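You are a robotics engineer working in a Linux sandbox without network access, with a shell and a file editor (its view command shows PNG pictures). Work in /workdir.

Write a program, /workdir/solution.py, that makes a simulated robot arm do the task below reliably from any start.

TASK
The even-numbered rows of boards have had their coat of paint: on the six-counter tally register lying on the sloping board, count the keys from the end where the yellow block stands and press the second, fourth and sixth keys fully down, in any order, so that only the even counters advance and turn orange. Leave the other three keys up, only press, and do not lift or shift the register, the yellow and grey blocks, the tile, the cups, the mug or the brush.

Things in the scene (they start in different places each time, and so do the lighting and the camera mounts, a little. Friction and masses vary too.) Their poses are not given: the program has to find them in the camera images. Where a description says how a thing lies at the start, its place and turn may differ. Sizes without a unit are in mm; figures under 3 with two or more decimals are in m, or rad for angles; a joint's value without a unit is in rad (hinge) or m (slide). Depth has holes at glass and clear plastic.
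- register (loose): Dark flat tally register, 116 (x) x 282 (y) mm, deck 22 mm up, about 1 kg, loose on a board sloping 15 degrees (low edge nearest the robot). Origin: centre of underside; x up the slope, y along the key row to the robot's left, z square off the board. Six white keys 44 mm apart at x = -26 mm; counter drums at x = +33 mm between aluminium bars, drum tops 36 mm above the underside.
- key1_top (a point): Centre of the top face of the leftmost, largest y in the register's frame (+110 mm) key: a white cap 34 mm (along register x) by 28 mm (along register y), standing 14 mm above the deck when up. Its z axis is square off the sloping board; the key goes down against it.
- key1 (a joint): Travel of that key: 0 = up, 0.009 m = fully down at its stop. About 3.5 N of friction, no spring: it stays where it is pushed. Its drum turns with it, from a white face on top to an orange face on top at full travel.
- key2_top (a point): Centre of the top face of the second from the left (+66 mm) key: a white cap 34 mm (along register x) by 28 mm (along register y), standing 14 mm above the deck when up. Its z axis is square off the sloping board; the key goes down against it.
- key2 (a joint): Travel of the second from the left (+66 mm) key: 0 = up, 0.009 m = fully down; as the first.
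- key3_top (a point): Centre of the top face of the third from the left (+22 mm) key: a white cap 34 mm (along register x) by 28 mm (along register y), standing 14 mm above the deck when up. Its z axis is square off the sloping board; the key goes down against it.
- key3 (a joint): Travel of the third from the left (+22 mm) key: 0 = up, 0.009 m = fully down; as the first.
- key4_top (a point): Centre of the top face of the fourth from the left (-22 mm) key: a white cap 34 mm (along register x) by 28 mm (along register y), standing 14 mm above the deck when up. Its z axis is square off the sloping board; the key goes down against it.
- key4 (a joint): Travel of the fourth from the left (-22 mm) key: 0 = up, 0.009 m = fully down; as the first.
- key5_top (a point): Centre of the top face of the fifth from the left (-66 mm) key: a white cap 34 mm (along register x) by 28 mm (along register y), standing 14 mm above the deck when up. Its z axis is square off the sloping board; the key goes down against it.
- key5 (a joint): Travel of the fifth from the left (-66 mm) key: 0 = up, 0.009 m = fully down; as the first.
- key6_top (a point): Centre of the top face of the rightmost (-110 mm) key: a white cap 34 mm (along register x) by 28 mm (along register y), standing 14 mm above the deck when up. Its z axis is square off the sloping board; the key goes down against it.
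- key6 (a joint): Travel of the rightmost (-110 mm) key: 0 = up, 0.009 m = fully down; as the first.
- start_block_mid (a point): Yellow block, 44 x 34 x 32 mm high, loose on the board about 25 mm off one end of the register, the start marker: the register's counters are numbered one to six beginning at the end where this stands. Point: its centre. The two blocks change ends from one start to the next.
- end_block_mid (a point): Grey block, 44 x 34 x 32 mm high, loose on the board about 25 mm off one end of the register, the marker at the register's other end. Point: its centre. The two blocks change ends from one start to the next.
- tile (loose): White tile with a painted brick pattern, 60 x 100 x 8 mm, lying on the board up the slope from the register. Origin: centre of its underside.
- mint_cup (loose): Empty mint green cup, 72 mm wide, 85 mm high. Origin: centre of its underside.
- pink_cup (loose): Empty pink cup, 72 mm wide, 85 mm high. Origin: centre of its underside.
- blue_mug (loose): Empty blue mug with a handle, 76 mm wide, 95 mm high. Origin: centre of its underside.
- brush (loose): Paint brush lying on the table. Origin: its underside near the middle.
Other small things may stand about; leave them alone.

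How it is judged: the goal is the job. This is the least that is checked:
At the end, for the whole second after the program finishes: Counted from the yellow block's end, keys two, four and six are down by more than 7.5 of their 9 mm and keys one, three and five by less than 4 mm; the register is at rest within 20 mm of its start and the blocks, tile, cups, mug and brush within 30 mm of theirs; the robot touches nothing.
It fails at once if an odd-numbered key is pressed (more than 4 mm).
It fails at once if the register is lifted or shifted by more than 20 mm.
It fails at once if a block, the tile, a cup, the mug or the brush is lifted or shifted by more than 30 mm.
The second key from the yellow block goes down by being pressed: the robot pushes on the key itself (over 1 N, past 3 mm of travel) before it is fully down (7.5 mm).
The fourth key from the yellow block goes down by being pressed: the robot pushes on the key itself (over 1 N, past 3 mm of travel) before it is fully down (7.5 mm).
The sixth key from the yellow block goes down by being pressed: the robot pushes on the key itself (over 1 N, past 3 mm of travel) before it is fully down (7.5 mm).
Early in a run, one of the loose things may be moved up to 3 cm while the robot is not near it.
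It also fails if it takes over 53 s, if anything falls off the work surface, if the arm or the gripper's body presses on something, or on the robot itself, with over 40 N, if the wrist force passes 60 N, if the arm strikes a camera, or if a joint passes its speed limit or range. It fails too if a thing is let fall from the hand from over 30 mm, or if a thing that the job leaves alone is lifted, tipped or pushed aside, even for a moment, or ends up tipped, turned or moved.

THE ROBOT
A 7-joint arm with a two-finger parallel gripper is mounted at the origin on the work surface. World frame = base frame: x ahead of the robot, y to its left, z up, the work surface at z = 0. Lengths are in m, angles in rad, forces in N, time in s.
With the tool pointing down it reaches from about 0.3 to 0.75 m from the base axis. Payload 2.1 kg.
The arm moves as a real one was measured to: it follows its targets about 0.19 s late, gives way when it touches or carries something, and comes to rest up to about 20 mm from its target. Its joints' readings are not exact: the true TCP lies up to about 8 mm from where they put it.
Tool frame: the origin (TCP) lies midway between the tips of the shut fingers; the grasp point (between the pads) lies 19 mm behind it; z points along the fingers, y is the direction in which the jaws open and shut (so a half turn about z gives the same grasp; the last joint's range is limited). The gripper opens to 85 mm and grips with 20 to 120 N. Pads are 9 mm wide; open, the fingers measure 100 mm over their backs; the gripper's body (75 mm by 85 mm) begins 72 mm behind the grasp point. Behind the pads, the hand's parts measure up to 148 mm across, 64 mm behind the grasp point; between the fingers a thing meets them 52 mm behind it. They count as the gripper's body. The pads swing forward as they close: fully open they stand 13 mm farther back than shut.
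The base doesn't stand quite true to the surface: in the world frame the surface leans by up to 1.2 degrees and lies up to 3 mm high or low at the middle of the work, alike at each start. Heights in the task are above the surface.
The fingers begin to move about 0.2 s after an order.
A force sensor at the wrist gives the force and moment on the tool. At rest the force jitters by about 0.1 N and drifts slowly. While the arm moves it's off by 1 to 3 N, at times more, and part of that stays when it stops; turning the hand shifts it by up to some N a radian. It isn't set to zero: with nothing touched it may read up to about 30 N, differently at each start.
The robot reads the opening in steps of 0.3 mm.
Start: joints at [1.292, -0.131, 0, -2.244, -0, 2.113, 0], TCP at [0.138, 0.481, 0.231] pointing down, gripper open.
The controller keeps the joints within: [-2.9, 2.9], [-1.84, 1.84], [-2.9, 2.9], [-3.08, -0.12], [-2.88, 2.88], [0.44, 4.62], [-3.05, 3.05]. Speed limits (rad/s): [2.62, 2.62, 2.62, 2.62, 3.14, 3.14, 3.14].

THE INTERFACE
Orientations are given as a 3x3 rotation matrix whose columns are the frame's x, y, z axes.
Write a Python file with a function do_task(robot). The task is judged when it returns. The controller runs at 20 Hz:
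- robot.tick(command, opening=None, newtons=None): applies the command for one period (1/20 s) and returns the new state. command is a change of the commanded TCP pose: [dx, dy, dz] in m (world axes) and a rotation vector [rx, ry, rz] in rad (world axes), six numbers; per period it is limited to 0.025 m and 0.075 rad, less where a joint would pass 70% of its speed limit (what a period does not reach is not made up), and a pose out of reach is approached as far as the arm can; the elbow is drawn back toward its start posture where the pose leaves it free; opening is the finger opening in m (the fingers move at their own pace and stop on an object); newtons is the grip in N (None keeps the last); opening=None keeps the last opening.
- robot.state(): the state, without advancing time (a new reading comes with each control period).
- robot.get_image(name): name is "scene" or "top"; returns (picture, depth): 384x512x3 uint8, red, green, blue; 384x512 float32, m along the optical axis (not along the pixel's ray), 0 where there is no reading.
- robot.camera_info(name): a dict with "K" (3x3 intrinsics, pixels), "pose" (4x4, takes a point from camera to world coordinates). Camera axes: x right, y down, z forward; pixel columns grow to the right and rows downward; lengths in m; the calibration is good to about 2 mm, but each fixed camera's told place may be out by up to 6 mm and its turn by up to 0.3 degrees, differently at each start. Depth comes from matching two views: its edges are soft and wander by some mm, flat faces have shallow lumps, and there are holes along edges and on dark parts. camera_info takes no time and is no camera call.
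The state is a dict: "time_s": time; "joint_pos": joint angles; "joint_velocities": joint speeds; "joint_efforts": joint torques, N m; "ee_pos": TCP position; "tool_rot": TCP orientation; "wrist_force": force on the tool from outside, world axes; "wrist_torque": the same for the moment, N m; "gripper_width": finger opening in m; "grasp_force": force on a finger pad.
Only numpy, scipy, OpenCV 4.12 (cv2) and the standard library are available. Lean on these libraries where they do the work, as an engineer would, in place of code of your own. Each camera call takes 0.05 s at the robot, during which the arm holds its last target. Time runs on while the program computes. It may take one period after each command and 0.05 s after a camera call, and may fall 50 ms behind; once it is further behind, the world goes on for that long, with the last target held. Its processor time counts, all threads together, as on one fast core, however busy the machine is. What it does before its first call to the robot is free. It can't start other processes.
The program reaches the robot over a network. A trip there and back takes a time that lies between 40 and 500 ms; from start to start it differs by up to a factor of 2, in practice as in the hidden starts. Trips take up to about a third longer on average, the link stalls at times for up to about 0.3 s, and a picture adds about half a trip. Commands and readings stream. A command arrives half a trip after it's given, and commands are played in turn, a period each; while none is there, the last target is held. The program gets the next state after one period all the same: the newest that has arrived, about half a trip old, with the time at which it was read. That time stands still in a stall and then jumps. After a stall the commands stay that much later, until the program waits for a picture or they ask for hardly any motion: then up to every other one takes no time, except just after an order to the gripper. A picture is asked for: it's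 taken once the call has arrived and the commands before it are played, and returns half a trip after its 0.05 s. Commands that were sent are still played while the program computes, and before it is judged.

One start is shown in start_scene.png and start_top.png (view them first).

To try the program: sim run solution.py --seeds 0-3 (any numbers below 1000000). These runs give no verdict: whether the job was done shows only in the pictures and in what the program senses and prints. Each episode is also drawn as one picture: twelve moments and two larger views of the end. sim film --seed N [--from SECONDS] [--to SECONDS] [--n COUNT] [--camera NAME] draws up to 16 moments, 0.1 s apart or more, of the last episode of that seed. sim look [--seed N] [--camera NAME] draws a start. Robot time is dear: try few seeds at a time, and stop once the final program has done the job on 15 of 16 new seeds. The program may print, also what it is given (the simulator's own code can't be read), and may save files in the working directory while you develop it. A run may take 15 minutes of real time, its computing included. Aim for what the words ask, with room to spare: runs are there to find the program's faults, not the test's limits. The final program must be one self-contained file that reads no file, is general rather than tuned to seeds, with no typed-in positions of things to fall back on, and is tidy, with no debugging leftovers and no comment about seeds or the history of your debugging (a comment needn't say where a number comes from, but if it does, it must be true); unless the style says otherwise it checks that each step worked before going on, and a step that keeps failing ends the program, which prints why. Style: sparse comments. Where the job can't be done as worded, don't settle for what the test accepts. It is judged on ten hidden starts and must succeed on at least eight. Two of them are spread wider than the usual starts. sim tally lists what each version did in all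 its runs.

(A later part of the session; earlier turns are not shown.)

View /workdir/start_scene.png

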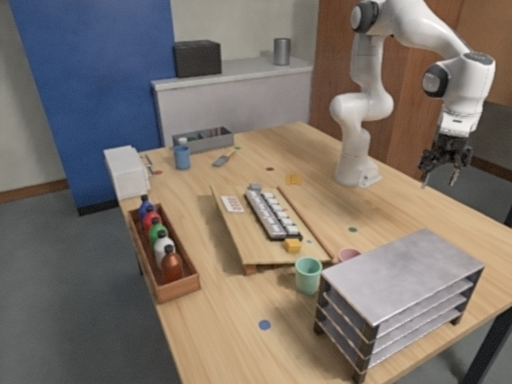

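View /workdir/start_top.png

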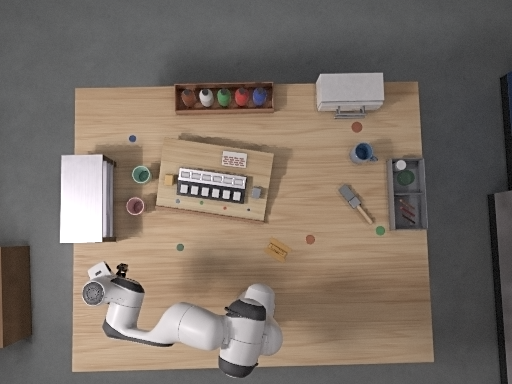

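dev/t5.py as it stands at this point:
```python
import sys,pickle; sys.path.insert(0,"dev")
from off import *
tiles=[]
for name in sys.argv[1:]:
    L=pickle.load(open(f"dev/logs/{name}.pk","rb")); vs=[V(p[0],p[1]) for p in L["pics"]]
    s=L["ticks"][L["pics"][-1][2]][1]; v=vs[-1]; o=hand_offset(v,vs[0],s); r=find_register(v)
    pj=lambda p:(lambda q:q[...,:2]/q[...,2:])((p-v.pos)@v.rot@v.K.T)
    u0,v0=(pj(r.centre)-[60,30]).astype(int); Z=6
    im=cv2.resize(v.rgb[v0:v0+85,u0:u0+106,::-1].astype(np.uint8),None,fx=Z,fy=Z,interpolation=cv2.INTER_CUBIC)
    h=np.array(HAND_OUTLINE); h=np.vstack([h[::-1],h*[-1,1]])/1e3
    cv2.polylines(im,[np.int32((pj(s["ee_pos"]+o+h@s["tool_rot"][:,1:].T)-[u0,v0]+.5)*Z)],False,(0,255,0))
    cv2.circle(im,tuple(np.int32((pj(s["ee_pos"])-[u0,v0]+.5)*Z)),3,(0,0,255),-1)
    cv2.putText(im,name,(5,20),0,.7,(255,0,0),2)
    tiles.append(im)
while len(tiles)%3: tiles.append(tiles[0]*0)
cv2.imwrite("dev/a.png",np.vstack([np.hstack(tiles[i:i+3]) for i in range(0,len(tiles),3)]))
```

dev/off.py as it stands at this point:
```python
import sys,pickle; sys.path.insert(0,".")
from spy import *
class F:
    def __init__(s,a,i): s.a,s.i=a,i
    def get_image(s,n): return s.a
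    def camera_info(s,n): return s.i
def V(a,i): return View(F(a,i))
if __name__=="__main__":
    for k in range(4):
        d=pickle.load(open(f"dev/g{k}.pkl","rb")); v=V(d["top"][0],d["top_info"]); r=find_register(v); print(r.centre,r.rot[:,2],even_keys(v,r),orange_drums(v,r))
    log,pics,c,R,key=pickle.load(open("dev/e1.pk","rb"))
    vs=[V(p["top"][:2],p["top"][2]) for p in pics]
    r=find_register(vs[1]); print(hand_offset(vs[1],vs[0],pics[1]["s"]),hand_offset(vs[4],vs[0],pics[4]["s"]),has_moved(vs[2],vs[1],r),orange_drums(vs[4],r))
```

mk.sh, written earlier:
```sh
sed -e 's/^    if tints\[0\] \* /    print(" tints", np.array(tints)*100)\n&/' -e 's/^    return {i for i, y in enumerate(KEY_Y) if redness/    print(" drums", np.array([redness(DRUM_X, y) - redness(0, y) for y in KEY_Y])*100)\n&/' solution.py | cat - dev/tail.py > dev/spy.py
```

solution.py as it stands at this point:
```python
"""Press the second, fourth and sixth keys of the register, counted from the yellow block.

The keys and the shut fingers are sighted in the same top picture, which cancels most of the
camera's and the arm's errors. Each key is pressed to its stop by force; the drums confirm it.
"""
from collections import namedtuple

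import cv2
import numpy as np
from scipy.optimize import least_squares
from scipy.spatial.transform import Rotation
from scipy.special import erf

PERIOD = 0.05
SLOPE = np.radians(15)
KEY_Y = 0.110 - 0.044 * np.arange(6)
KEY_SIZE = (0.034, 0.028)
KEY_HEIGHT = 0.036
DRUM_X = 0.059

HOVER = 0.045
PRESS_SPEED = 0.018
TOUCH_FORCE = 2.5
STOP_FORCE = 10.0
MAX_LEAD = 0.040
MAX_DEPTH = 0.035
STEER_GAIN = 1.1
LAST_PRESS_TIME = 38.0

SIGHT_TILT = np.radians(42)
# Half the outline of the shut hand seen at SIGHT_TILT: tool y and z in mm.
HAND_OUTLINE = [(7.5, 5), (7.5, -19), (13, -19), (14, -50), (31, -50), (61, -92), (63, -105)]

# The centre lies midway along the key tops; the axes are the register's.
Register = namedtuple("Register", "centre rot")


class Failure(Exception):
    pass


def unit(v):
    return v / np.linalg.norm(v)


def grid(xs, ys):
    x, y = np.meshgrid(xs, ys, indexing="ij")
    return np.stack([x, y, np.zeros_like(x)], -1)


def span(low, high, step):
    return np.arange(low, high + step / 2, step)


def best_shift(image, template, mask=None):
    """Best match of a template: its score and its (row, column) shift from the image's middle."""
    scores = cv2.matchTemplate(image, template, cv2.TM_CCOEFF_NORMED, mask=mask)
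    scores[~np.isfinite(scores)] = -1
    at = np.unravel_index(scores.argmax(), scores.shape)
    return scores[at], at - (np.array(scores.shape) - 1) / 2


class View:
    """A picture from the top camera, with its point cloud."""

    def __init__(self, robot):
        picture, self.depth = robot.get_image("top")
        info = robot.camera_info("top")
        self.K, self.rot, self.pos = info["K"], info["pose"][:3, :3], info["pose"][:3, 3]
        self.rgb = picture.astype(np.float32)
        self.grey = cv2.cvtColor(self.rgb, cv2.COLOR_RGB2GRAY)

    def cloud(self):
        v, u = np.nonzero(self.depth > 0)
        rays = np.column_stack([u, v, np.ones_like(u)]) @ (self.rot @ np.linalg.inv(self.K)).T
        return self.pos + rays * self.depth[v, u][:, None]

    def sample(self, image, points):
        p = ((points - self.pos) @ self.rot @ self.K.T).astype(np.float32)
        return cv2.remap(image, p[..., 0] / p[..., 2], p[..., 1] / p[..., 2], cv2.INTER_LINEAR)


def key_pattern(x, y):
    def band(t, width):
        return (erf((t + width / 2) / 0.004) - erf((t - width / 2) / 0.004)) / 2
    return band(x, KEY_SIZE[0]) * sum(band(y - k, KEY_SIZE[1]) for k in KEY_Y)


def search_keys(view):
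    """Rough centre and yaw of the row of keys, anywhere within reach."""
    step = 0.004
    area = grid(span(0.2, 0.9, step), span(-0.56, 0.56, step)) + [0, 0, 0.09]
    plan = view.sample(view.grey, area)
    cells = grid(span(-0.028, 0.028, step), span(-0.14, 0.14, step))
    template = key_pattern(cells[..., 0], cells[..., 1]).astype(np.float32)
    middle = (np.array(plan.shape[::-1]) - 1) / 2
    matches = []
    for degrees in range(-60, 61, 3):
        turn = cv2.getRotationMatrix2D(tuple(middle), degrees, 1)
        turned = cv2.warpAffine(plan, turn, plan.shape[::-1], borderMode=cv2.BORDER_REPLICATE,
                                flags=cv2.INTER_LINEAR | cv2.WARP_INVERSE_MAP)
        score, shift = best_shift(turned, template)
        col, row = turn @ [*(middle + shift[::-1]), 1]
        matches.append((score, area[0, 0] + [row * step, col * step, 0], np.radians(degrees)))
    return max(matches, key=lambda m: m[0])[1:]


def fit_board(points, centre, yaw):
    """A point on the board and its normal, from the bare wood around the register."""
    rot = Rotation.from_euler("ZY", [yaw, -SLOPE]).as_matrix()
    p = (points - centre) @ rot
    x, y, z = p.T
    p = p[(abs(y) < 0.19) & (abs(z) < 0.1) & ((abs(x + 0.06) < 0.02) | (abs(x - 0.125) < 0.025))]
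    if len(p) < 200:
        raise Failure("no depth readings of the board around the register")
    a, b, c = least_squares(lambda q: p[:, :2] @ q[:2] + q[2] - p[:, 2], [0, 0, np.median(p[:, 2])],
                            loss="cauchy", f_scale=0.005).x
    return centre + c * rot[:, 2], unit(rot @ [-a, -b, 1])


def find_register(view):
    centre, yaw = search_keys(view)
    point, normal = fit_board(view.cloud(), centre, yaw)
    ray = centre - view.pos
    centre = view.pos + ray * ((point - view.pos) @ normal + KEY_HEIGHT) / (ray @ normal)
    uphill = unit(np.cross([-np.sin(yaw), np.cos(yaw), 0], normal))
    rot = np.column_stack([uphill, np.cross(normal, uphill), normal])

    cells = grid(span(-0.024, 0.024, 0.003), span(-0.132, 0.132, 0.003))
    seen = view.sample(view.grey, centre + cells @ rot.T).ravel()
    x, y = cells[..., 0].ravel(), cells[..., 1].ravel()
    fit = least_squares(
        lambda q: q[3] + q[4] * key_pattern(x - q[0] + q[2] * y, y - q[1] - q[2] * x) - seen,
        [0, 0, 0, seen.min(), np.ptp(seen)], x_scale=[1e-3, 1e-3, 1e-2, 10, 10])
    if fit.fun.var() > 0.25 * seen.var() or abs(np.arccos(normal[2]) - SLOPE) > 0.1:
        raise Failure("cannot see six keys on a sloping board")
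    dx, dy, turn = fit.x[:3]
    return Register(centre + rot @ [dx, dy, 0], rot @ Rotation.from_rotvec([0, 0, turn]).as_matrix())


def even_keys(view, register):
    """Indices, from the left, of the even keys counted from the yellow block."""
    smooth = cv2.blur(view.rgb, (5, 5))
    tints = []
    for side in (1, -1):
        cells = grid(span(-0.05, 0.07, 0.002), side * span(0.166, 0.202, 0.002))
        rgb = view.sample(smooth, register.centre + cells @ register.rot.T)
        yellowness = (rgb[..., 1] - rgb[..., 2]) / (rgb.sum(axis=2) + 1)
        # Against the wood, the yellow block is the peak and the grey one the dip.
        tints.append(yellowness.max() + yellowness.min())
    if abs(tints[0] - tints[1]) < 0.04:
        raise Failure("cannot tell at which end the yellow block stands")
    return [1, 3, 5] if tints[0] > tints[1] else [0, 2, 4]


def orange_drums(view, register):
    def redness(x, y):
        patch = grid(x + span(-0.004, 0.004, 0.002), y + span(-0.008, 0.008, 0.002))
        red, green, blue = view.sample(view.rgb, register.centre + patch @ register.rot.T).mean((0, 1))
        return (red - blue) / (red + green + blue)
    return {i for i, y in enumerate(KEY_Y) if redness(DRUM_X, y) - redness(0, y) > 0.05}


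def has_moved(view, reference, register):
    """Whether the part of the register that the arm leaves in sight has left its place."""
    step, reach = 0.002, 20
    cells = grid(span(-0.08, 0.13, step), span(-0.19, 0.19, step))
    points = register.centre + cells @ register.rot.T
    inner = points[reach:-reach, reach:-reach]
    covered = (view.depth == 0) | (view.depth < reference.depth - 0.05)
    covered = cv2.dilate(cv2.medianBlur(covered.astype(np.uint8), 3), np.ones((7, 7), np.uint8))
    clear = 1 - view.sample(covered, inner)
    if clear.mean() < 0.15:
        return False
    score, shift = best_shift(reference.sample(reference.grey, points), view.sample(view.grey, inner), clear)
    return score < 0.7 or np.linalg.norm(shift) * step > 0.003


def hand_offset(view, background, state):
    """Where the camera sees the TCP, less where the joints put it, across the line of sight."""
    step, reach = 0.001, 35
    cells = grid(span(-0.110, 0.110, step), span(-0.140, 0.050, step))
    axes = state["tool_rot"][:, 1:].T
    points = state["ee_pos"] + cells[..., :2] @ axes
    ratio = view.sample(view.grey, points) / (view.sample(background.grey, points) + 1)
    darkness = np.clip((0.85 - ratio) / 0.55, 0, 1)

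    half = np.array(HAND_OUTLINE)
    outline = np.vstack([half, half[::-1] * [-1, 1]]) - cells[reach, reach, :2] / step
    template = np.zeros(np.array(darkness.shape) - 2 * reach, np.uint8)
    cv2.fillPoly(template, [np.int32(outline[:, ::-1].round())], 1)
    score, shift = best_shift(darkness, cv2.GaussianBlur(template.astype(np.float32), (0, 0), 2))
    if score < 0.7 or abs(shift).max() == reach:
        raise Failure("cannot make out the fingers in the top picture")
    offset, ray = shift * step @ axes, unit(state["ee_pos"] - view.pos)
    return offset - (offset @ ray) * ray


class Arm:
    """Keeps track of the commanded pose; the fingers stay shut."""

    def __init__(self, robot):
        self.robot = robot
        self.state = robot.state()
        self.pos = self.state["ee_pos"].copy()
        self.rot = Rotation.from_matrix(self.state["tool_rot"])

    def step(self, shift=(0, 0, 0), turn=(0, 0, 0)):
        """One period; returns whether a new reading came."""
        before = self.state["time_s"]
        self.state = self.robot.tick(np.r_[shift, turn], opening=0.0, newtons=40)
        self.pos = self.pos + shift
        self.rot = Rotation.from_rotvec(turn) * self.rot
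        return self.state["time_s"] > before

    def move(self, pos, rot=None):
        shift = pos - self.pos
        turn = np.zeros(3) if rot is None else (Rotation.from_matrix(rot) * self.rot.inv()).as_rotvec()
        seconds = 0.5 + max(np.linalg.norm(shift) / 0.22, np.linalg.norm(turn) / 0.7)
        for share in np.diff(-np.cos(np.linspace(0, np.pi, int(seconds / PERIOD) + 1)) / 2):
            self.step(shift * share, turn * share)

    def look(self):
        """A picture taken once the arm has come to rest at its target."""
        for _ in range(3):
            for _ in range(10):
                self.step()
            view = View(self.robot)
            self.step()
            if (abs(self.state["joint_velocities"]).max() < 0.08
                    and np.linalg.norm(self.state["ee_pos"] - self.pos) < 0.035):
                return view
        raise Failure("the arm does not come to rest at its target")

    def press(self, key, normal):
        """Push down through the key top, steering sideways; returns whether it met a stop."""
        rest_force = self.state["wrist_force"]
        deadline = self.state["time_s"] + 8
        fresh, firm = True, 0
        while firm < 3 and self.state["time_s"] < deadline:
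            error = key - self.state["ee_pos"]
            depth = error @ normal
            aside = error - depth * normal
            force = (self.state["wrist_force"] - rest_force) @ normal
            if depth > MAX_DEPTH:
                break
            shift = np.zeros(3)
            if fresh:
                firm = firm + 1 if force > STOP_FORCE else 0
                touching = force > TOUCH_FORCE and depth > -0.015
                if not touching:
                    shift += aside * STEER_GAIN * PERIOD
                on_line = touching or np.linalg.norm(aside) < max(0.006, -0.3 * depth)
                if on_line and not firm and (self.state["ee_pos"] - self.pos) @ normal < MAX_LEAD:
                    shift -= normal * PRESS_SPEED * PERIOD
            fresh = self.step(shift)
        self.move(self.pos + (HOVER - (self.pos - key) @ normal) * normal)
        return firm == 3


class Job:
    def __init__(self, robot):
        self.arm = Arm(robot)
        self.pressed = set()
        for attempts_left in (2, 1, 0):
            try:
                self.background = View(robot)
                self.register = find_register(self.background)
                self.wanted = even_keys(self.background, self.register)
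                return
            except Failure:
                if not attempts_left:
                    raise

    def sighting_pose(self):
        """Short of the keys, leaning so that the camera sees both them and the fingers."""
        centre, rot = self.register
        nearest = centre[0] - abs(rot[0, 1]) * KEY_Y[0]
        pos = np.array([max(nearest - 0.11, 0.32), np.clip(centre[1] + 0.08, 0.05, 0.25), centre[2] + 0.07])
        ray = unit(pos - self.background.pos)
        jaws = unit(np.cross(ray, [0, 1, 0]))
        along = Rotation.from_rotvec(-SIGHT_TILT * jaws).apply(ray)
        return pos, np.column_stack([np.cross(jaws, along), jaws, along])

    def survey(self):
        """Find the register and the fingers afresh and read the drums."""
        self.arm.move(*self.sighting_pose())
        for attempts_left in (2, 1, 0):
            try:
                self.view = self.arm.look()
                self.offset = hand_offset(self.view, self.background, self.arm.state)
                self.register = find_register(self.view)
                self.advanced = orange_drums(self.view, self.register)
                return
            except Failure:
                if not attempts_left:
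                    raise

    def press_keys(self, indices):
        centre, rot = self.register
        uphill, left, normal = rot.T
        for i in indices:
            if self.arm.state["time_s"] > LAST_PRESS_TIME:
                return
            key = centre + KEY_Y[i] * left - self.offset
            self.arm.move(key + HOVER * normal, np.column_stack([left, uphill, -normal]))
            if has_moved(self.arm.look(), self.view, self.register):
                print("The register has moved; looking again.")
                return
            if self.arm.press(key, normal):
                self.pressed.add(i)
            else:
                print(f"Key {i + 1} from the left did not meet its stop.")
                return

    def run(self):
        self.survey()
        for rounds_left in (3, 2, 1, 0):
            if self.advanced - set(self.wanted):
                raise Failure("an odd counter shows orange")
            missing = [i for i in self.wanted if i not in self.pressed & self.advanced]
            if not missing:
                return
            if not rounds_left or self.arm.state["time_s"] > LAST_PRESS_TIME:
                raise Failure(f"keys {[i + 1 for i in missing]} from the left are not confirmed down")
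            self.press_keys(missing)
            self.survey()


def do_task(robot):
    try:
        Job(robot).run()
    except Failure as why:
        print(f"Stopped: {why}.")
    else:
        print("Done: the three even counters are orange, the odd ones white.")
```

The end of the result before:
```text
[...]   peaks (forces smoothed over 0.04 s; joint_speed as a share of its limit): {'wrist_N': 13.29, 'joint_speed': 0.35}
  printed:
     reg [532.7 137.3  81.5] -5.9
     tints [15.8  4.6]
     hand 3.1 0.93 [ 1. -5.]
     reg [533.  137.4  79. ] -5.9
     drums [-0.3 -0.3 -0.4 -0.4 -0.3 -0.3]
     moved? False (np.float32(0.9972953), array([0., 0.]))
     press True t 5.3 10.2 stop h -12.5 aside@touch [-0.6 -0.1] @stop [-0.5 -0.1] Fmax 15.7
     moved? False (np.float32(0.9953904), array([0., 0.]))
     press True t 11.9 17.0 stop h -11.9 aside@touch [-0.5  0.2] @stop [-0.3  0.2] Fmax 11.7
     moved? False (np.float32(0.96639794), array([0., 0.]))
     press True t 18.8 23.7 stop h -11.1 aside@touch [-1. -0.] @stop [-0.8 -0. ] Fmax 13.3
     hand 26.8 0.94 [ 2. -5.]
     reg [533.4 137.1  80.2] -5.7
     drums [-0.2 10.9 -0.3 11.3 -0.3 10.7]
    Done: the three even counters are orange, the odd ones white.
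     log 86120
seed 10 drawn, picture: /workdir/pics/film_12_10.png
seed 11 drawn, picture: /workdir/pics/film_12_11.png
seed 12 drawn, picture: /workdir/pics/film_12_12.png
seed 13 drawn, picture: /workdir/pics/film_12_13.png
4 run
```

```bash
cd /workdir; cat > dev/t7.py <<'E'
import sys,pickle,numpy as np
np.set_printoptions(precision=2,suppress=True,linewidth=200)
for name in sys.argv[1:]:
    L=pickle.load(open(f"dev/logs/{name}.pk","rb")); T=[t[1] for t in L["ticks"]]
    Q=np.array([t["joint_pos"] for t in T]); print(name,"qmin",Q.min(0),"qmax",Q.max(0))
    for p in L["pics"][1:]:
        t=T[p[2]]; print("  ",round(t["time_s"],1),t["joint_pos"],t["joint_velocities"],(t["ee_pos"]-T[p[2]-3]["ee_pos"])*1e3)
    pr=[e for e in L["ev"] if e[0]=="press"]
    for a,b in zip(pr,pr[1:]):
        P=np.array([t["ee_pos"]-a[3] for t in T[a[2]-20:b[1]]]); h=P@a[4]; lat=np.linalg.norm(P-h[:,None]*a[4],axis=1); print("   min h away from key",h[lat>.012].min()*1e3)
E
python3 dev/t7.py 73cd4 05e04 705aa;python3 dev/t5.py 73cd4 05e04 705aa
```

View /workdir/pics/film_12_11.png

```text
73cd4 qmin [-0.29 -0.16 -0.32 -2.56 -0.71  1.93 -1.74] qmax [ 1.29  0.18  0.38 -2.24  0.05  2.89  0.  ]
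   3.8 [ 0.73  0.   -0.22 -2.45 -0.7   1.98 -0.56] [-0.05  0.    0.05  0.    0.    0.    0.  ] [0.28 0.93 0.18]
   6.2 [ 0.29  0.06 -0.27 -2.49 -0.21  2.79 -1.18] [-0.06  0.    0.05  0.    0.    0.   -0.  ] [ 0.8   3.24 -1.39]
   11.4 [-0.01  0.06 -0.14 -2.5  -0.11  2.82 -1.43] [-0.02  0.    0.03 -0.    0.    0.   -0.  ] [-0.03  0.82 -0.14]
   17.1 [-0.22  0.07 -0.1  -2.49  0.03  2.84 -1.73] [ 0.  0.  0. -0. -0.  0. -0.] [ 0.07  0.22 -0.  ]
   23.6 [ 0.17  0.01  0.33 -2.45 -0.71  2.02 -0.6 ] [ 0.09 -0.   -0.08  0.   -0.   -0.   -0.  ] [ 0.88 -1.65  0.02]
   24.3 [ 0.23  0.01  0.27 -2.45 -0.71  2.02 -0.6 ] [ 0.07  0.   -0.07  0.    0.   -0.   -0.  ] [ 0.02 -0.08  0.01]
   min h away from key 30.08208555403644
   min h away from key 33.52749851909435
05e04 qmin [-0.31 -0.42 -0.43 -2.85 -0.63  1.89 -2.09] qmax [ 1.29 -0.06  0.86 -2.24  0.33  2.98  0.  ]
   3.4 [ 0.84 -0.15 -0.15 -2.6  -0.59  1.89 -0.48] [-0.06 -0.    0.06 -0.   -0.   -0.   -0.01] [0.31 0.3  0.63]
   5.8 [ 0.52 -0.28 -0.41 -2.81 -0.42  2.77 -1.06] [-0.06  0.01  0.08 -0.    0.05  0.01 -0.03] [0.28 0.38 0.23]
   11.5 [ 0.16 -0.26 -0.25 -2.84 -0.16  2.84 -1.48] [-0.    0.    0.    0.    0.02  0.   -0.02] [-0.17  0.06 -0.13]
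   17.4 [-0.04 -0.24 -0.25 -2.82  0.03  2.84 -1.86] [-0.02  0.    0.03 -0.    0.02 -0.   -0.02] [-0.06  0.    0.03]
   24.2 [-0.09 -0.24  0.77 -2.64 -0.44  2.02 -0.66] [ 0.16  0.04 -0.15  0.   -0.04 -0.02  0.04] [ 0.13 -0.3  -1.54]
   24.9 [ 0.01 -0.22  0.66 -2.64 -0.47  2.01 -0.64] [ 0.14  0.03 -0.14  0.   -0.03 -0.02  0.03] [-0.19  0.08 -0.1 ]
   25.6 [ 0.11 -0.21  0.57 -2.64 -0.49  2.   -0.62] [ 0.13  0.02 -0.13  0.   -0.02 -0.01  0.02] [-0.14  0.1  -0.03]
   26.2 [ 0.19 -0.2   0.49 -2.63 -0.5   1.99 -0.61] [ 0.1   0.01 -0.1   0.   -0.02 -0.01  0.02] [-0.11  0.07 -0.04]
   26.9 [ 0.26 -0.19  0.42 -2.63 -0.51  1.98 -0.6 ] [ 0.08  0.01 -0.09  0.   -0.01 -0.01  0.01] [-0.08  0.06 -0.04]
   27.6 [ 0.31 -0.18  0.36 -2.63 -0.52  1.98 -0.59] [ 0.07  0.01 -0.07  0.   -0.01 -0.01  0.01] [-0.06  0.04 -0.04]
   min h away from key 36.25400602586972
   min h away from key 39.43558674079554
705aa qmin [-0.24 -0.38 -0.37 -2.83 -0.58  1.88 -1.72] qmax [ 1.29 -0.02  0.76 -2.24  0.1   2.95  0.  ]
   3.5 [ 0.87 -0.12 -0.15 -2.55 -0.56  1.88 -0.48] [-0.05 -0.    0.05  0.    0.    0.   -0.  ] [0.31 0.25 0.64]
   5.7 [ 0.49 -0.2  -0.33 -2.73 -0.37  2.73 -0.91] [-0.09  0.01  0.1  -0.    0.04  0.01 -0.03] [-0.03  0.88  0.22]
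   6.4 [ 0.43 -0.2  -0.27 -2.73 -0.34  2.74 -0.93] [-0.08  0.    0.08 -0.    0.03  0.   -0.03] [-0.03  0.08 -0.03]
   7.1 [ 0.39 -0.2  -0.21 -2.73 -0.32  2.74 -0.95] [-0.06  0.    0.06 -0.    0.02  0.   -0.02] [-0.02  0.07 -0.02]
   12.8 [ 0.12 -0.23 -0.15 -2.8  -0.19  2.79 -1.27] [-0.01  0.    0.01  0.    0.02 -0.   -0.02] [-0.13  0.04 -0.08]
   18.7 [-0.06 -0.23 -0.18 -2.81 -0.06  2.82 -1.59] [ 0.    0.   -0.   -0.    0.01  0.   -0.01] [-0.19  0.13 -0.14]
   25.0 [ 0.03 -0.17  0.67 -2.59 -0.47  1.97 -0.61] [ 0.14  0.01 -0.14  0.   -0.02 -0.01  0.02] [ 0.27 -0.78  0.1 ]
   25.7 [ 0.13 -0.16  0.57 -2.59 -0.48  1.97 -0.6 ] [ 0.13  0.02 -0.13  0.   -0.02 -0.01  0.02] [-0.15  0.01 -0.14]
   26.3 [ 0.22 -0.16  0.49 -2.59 -0.49  1.96 -0.59] [ 0.12  0.01 -0.12  0.   -0.01 -0.01  0.02] [-0.1   0.07 -0.05]
   27.0 [ 0.29 -0.15  0.41 -2.59 -0.5   1.95 -0.58] [ 0.09  0.01 -0.09  0.   -0.01 -0.01  0.01] [-0.07  0.06 -0.05]
   27.7 [ 0.35 -0.15  0.35 -2.58 -0.51  1.95 -0.57] [ 0.07  0.01 -0.07  0.   -0.01 -0.01  0.01] [-0.05  0.04 -0.04]
   min h away from key 36.596909839406216
   min h away from key 37.44101585762893
```

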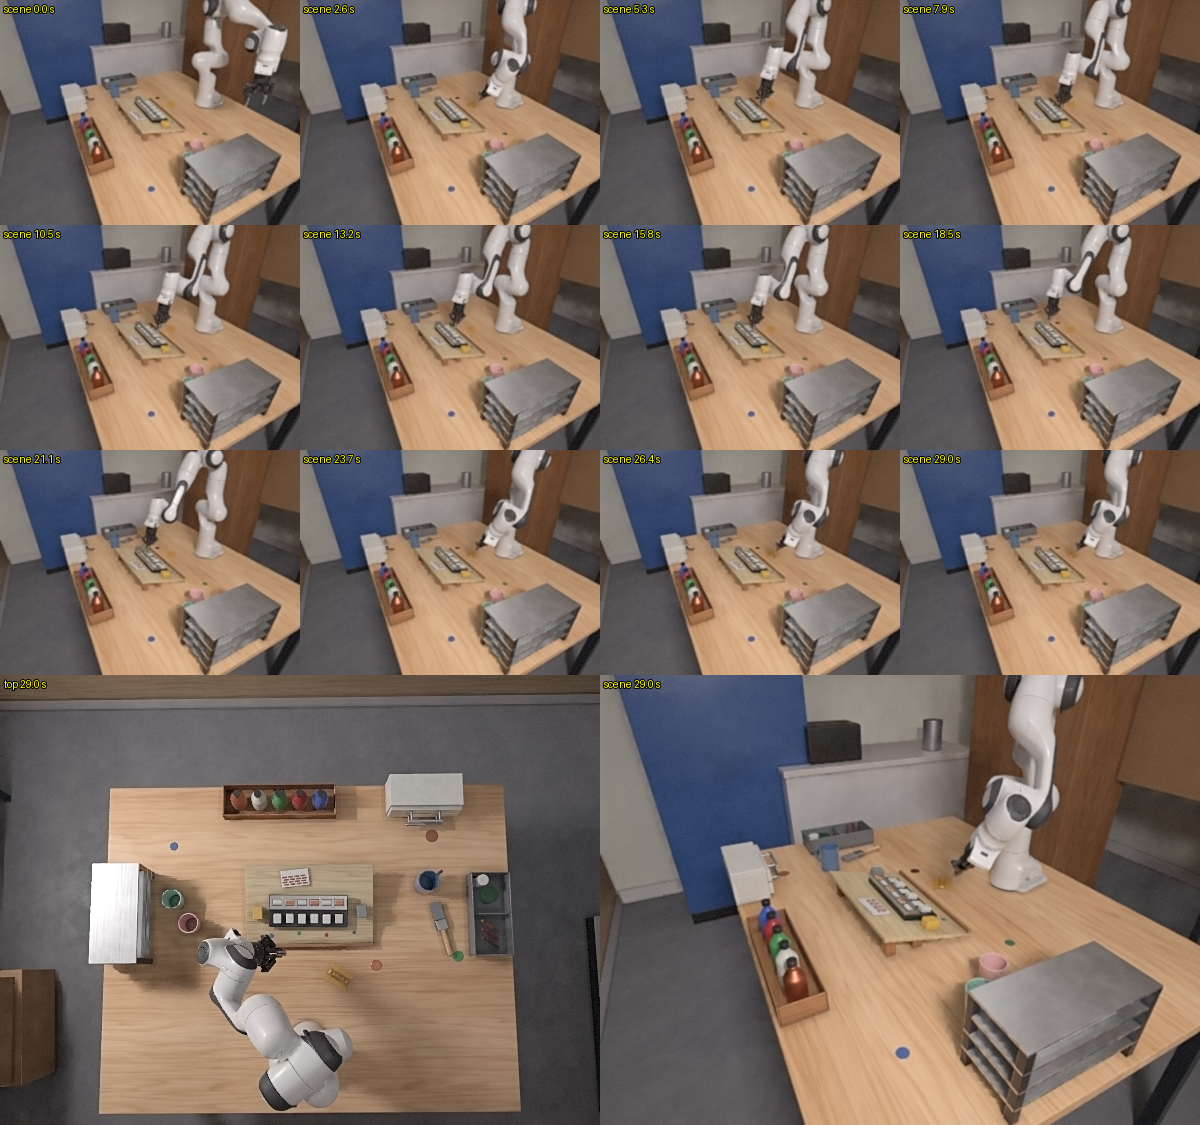

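```bash
cd /workdir; python3 - <<'E'
s=open("solution.py").read()
def rep(a,b):
    global s
    assert s.count(a)==1,a
    s=s.replace(a,b)
rep('''            self.step()
            if (abs(self.state["joint_velocities"]).max() < 0.08
                    and np.linalg.norm(self.state["ee_pos"] - self.pos) < 0.035):
                return view
''','''            first, _, last = (self.read()["ee_pos"] for _ in range(3))
            if np.linalg.norm(last - first) < 0.002 and np.linalg.norm(last - self.pos) < 0.035:
                return view
''')
rep('''    def move(self''','''    def read(self):
        """Hold still until a new reading comes."""
        for _ in range(40):
            if self.step():
                return self.state
        raise Failure("no readings come from the robot")

    def move(self''')
rep("HOVER = 0.045","HOVER = 0.055")
rep("PRESS_SPEED = 0.018","PRESS_SPEED = 0.02")
rep("depth > -0.015","depth > -0.025")
rep("MAX_DEPTH = 0.035","MAX_DEPTH = 0.040")
rep('''        nearest = centre[0] - abs(rot[0, 1]) * KEY_Y[0]
        pos = np.array([max(nearest - 0.11, 0.32), np.clip(centre[1] + 0.08, 0.05, 0.25), centre[2] + 0.07])
''','''        x = centre[0] - abs(rot[0, 1]) * KEY_Y[0] - 0.11
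        y = np.clip(centre[1] + 0.08, 0.05, 0.23)
        if x < MIN_REACH:  # no room in front of the keys: stand beside them
            x, y = MIN_REACH, y + min(2 * (MIN_REACH - x), 0.1)
        pos = np.array([x, y, centre[2] + 0.08])
''')
rep("SIGHT_TILT = np","MIN_REACH = 0.32\nSIGHT_TILT = np")
rep('''        uphill, left, normal = rot.T
''','''        _, left, normal = rot.T
        # Near the base the hand stands more upright, to keep the elbow off its limit.
        lean = np.interp(np.hypot(*centre[:2]), [0.38, 0.50], [0, 1])
        along = -unit(lean * normal + (1 - lean) * np.array([0, 0, 1]))
        jaws = unit(np.cross(along, left))
''')
rep("np.column_stack([left, uphill, -normal])","np.column_stack([np.cross(jaws, along), jaws, along])")
open("solution.py","w").write(s)
E
sh dev/mk.sh
for s in $(seq 100 139); do echo $s $(sim look --seed $s --camera top); done > dev/looks.txt
cat > dev/t8.py <<'E'
import sys,pickle; sys.path.insert(0,"dev")
from off import *
np.set_printoptions(precision=2,suppress=True)
d=pickle.load(open("dev/g0.pkl","rb")); tiles=[]
for l in open("dev/looks.txt"):
    s,_,f=l.split(); im=cv2.imread(f); v=V((im[...,::-1].copy(),d["top"][0][1]),d["top_info"]); c,yaw=search_keys(v)
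    r=Register(c,Rotation.from_euler("ZY",[yaw,-SLOPE]).as_matrix())
    print(s,c[:2],round(np.degrees(yaw)),end=""); k=even_keys(v,r)
    t=v.sample(v.rgb,c+grid(span(-.1,.06,.002)*-1,span(-.23,.23,.002)*-1)@r.rot.T)[...,::-1].astype(np.uint8).copy()
    cv2.putText(t,s+(" L" if k[0] else " R"),(85,78),0,.45,(0,0,255),1); tiles.append(t)
cv2.imwrite("dev/a.png",np.vstack([np.hstack(tiles[i:i+5]) for i in range(0,40,5)]))
E
python3 dev/t8.py
```

View /workdir/dev/a.png

```text
100 [0.52 0.03] 3 tints [ 6.03 17.32]
101 [ 0.47 -0.04] -12 tints [ 4.32 15.83]
102 [ 0.43 -0.  ] -6 tints [15.69  5.95]
103 [ 0.55 -0.09] -6 tints [18.36  6.44]
104 [ 0.52 -0.  ] 0 tints [ 6.09 16.51]
105 [0.46 0.08] 21 tints [18.54  6.26]
106 [ 0.57 -0.06] -9 tints [ 5.43 17.09]
107 [ 0.47 -0.05] 3 tints [ 6.76 19.27]
108 [0.57 0.03] 0 tints [17.2  5. ]
109 [0.46 0.1 ] -12 tints [ 4.22 16.82]
110 [0.49 0.07] 18 tints [ 4.87 15.87]
111 [0.45 0.01] -3 tints [ 6.6  18.12]
112 [0.56 0.01] -15 tints [17.63  5.5 ]
113 [ 0.43 -0.16] -12 tints [17.3   5.47]
114 [ 0.46 -0.08] 3 tints [17.55  5.41]
115 [ 0.52 -0.06] 12 tints [ 5.23 17.66]
116 [ 0.5  -0.01] 9 tints [14.69  5.31]
117 [ 0.5  -0.04] -12 tints [ 6.28 19.2 ]
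118 [0.46 0.  ] -6 tints [19.08  6.39]
119 [ 0.57 -0.06] -9 tints [ 4.51 15.93]
120 [ 0.59 -0.08] 21 tints [ 5.41 18.15]
121 [ 0.53 -0.07] -12 tints [ 5.74 17.24]
122 [ 0.56 -0.15] -6 tints [15.72  4.88]
123 [ 0.55 -0.14] -6 tints [16.18  4.32]
124 [ 0.58 -0.02] -12 tints [17.68  6.  ]
125 [ 0.51 -0.1 ] -12 tints [ 6.7  16.47]
126 [0.51 0.03] 21 tints [ 5.24 16.19]
127 [ 0.47 -0.04] 3 tints [ 6.15 16.83]
128 [0.58 0.04] 12 tints [17.18  5.33]
129 [ 0.51 -0.14] 6 tints [18.35  6.02]
130 [ 0.53 -0.13] -27 tints [ 6.01 15.66]
131 [ 0.5  -0.03] -36 tints [ 5.45 16.48]
132 [0.47 0.08] 12 tints [18.31  4.78]
133 [0.46 0.01] 3 tints [16.43  5.28]
134 [0.44 0.06] -3 tints [19.68  7.49]
135 [ 0.58 -0.13] 27 tints [15.96  3.41]
136 [ 0.56 -0.19] 9 tints [16.44  6.43]
137 [ 0.56 -0.16] -12 tints [ 4.93 15.59]
138 [0.45 0.13] 27 tints [ 5.13 16.29]
139 [0.56 0.11] -6 tints [17.17  6.84]
```

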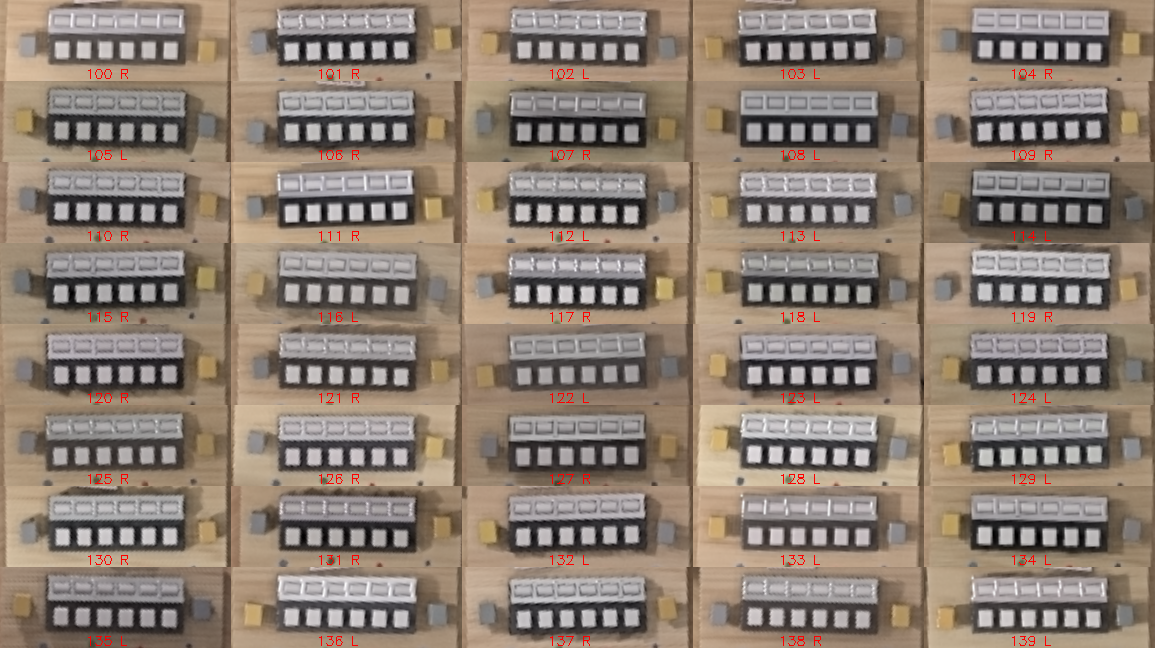

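```bash
cd /workdir; sim run dev/spy.py --seeds 113,131,135,138 | tee dev/out.txt; N=$(awk '/ log /{print $2}' dev/out.txt); python3 dev/t7.py $N | grep -E "qmin|min h"; python3 dev/t5.py $N
```

View /workdir/dev/a.png

```text
seed 113: ran (28.65 s, 0.08 s of it while the program computed)
  peaks (forces smoothed over 0.04 s; joint_speed as a share of its limit): {'wrist_N': 14.36, 'joint_speed': 0.3}
  printed:
     reg [ 436.  -134.6   83.1] -12.4
     tints [17.3  5.4]
     hand 3.6 0.94 [ 2. -5.]
     reg [ 435.8 -134.4   85.1] -12.4
     drums [-0.1 -0.3 -0.1 -0.1  0.  -0. ]
     moved? False (np.float32(0.9822872), array([0., 0.]))
     press True t 6.0 11.0 stop h -13.2 aside@touch [ 0.  -0.3] @stop [ 0.3 -0.2] Fmax 13.9
     moved? False (np.float32(0.97717285), array([0., 0.]))
     press True t 12.7 17.7 stop h -13.6 aside@touch [-0.4  0. ] @stop [-0.2  0.1] Fmax 15.0
     moved? False (np.float32(0.97223556), array([0., 0.]))
     press True t 19.4 24.4 stop h -13.8 aside@touch [ 0.1 -0.1] @stop [ 0.3 -0.1] Fmax 12.9
     hand 27.3 0.95 [ 3. -4.]
     reg [ 436.4 -134.4   85.4] -12.2
     drums [ 0.  10.9 -0.2 10.3  0.2 10.7]
    Done: the three even counters are orange, the odd ones white.
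     log e7820
seed 131: ran (27.65 s, 0.08 s of it while the program computed)
  peaks (forces smoothed over 0.04 s; joint_speed as a share of its limit): {'wrist_N': 15.08, 'joint_speed': 0.21}
  printed:
     reg [469.5 -10.7  76.3] -36.0
     tints [ 5.4 16.1]
     hand 3.4 0.96 [-11.   1.]
     reg [469.7 -10.8  75.3] -36.0
     drums [-0.1 -0.1 -0.2 -0.1 -0.2 -0.1]
     moved? False (np.float32(0.95211357), array([0., 0.]))
     press True t 6.0 10.8 stop h -9.0 aside@touch [-0.1  0.7] @stop [0.1 0.6] Fmax 11.9
     moved? False (np.float32(0.97864103), array([0., 0.]))
     press True t 12.5 17.3 stop h -8.6 aside@touch [-1.6 -0.6] @stop [-1.3 -0.7] Fmax 12.8
     moved? False (np.float32(0.97612816), array([0., 0.]))
     press True t 19.1 23.8 stop h -8.2 aside@touch [-1.4  1.2] @stop [-1.2  1. ] Fmax 14.9
     hand 26.3 0.95 [-11.   1.]
     reg [470.  -11.1  77.5] -36.1
     drums [12.2 -0.  12.1 -0.2 11.9 -0.1]
    Done: the three even counters are orange, the odd ones white.
     log c0039
seed 135: ran (29.19 s, 0.09 s of it while the program computed)
  peaks (forces smoothed over 0.04 s; joint_speed as a share of its limit): {'wrist_N': 16.0, 'joint_speed': 0.71}
  printed:
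     reg [ 578.1 -129.7   76.6] 25.8
     tints [15.8  3.4]
     hand 3.8 0.94 [-8.  7.]
     reg [ 577.9 -129.6   77.9] 25.7
     drums [-0.4 -0.2  0.  -0.2 -0.3 -0.2]
     moved? False (np.float32(0.99582916), array([0., 0.]))
     press True t 6.5 11.3 stop h -6.9 aside@touch [ 0.  -0.2] @stop [-0.1 -0.3] Fmax 18.1
     moved? False (np.float32(0.97051495), array([0., 0.]))
     press True t 13.1 18.0 stop h -6.5 aside@touch [-0.2  0.1] @stop [-0.4 -0. ] Fmax 11.7
     moved? False (np.float32(0.96491206), array([0., 0.]))
     press True t 19.7 24.9 stop h -6.2 aside@touch [-0.5  0.1] @stop [-0.7 -0.1] Fmax 14.4
     hand 27.9 0.95 [-9.  7.]
     reg [ 578.  -129.3   76.7] 25.9
     drums [-0.4 11.6  0.1 12.2 -0.2 11.8]
    Done: the three even counters are orange, the odd ones white.
     log 28e53
seed 138: ran (27.94 s, 0.09 s of it while the program computed)
  peaks (forces smoothed over 0.04 s; joint_speed as a share of its limit): {'wrist_N': 15.09, 'joint_speed': 0.48}
  printed:
     reg [448.6 124.5  78.8] 24.9
     tints [ 5.2 15.9]
     hand 2.8 0.94 [-4.  5.]
     reg [448.5 124.2  79.7] 24.8
     drums [-0.3 -0.3 -0.3 -0.5 -1.  -0.7]
     moved? False (np.float32(0.9742314), array([0., 0.]))
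     press True t 5.3 10.2 stop h -9.0 aside@touch [-0.8 -0.6] @stop [-0.6 -0.3] Fmax 13.6
     moved? False (np.float32(0.9369303), array([0., 0.]))
     press True t 12.0 17.0 stop h -9.4 aside@touch [-0.  -0.2] @stop [0.2 0. ] Fmax 15.1
     moved? False (np.float32(0.9258252), array([0., 0.]))
     press True t 19.0 23.9 stop h -9.7 aside@touch [ 0.5 -0.1] @stop [0.7 0.1] Fmax 13.8
     hand 26.6 0.94 [-3.  6.]
     reg [449.2 124.5  78.3] 24.7
     drums [11.7 -0.3 10.7 -0.4 10.3 -0.6]
    Done: the three even counters are orange, the odd ones white.
     log 455e9
seed 113 drawn, picture: /workdir/pics/film_16_113.png
seed 131 drawn, picture: /workdir/pics/film_16_131.png
seed 135 drawn, picture: /workdir/pics/film_16_135.png
seed 138 drawn, picture: /workdir/pics/film_16_138.png
4 run
e7820 qmin [-0.52 -0.53 -0.58 -2.84 -0.63  1.84 -2.02] qmax [ 1.29  0.02  0.89 -2.24  0.15  2.82  0.  ]
   min h away from key 36.912379326119634
   min h away from key 36.739232276621856
c0039 qmin [-0.12 -0.3  -0.27 -2.74 -0.52  1.86 -0.85] qmax [ 1.29  0.21  0.49 -2.24  0.    2.82  0.  ]
   min h away from key 27.39902158465074
   min h away from key 36.53493757607686
28e53 qmin [-0.52 -0.17 -0.6  -2.58 -0.75  1.91 -2.67] qmax [ 1.29  0.46  0.37 -1.94  0.47  2.79  0.  ]
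   min h away from key 21.172417905989768
   min h away from key 23.420135667803823
455e9 qmin [ 0.15 -0.22 -0.34 -2.7  -0.4   1.8  -1.98] qmax [ 1.29  0.09  0.53 -2.22  0.14  2.83  0.  ]
   min h away from key 38.86476078135893
   min h away from key 35.40293530067933
```

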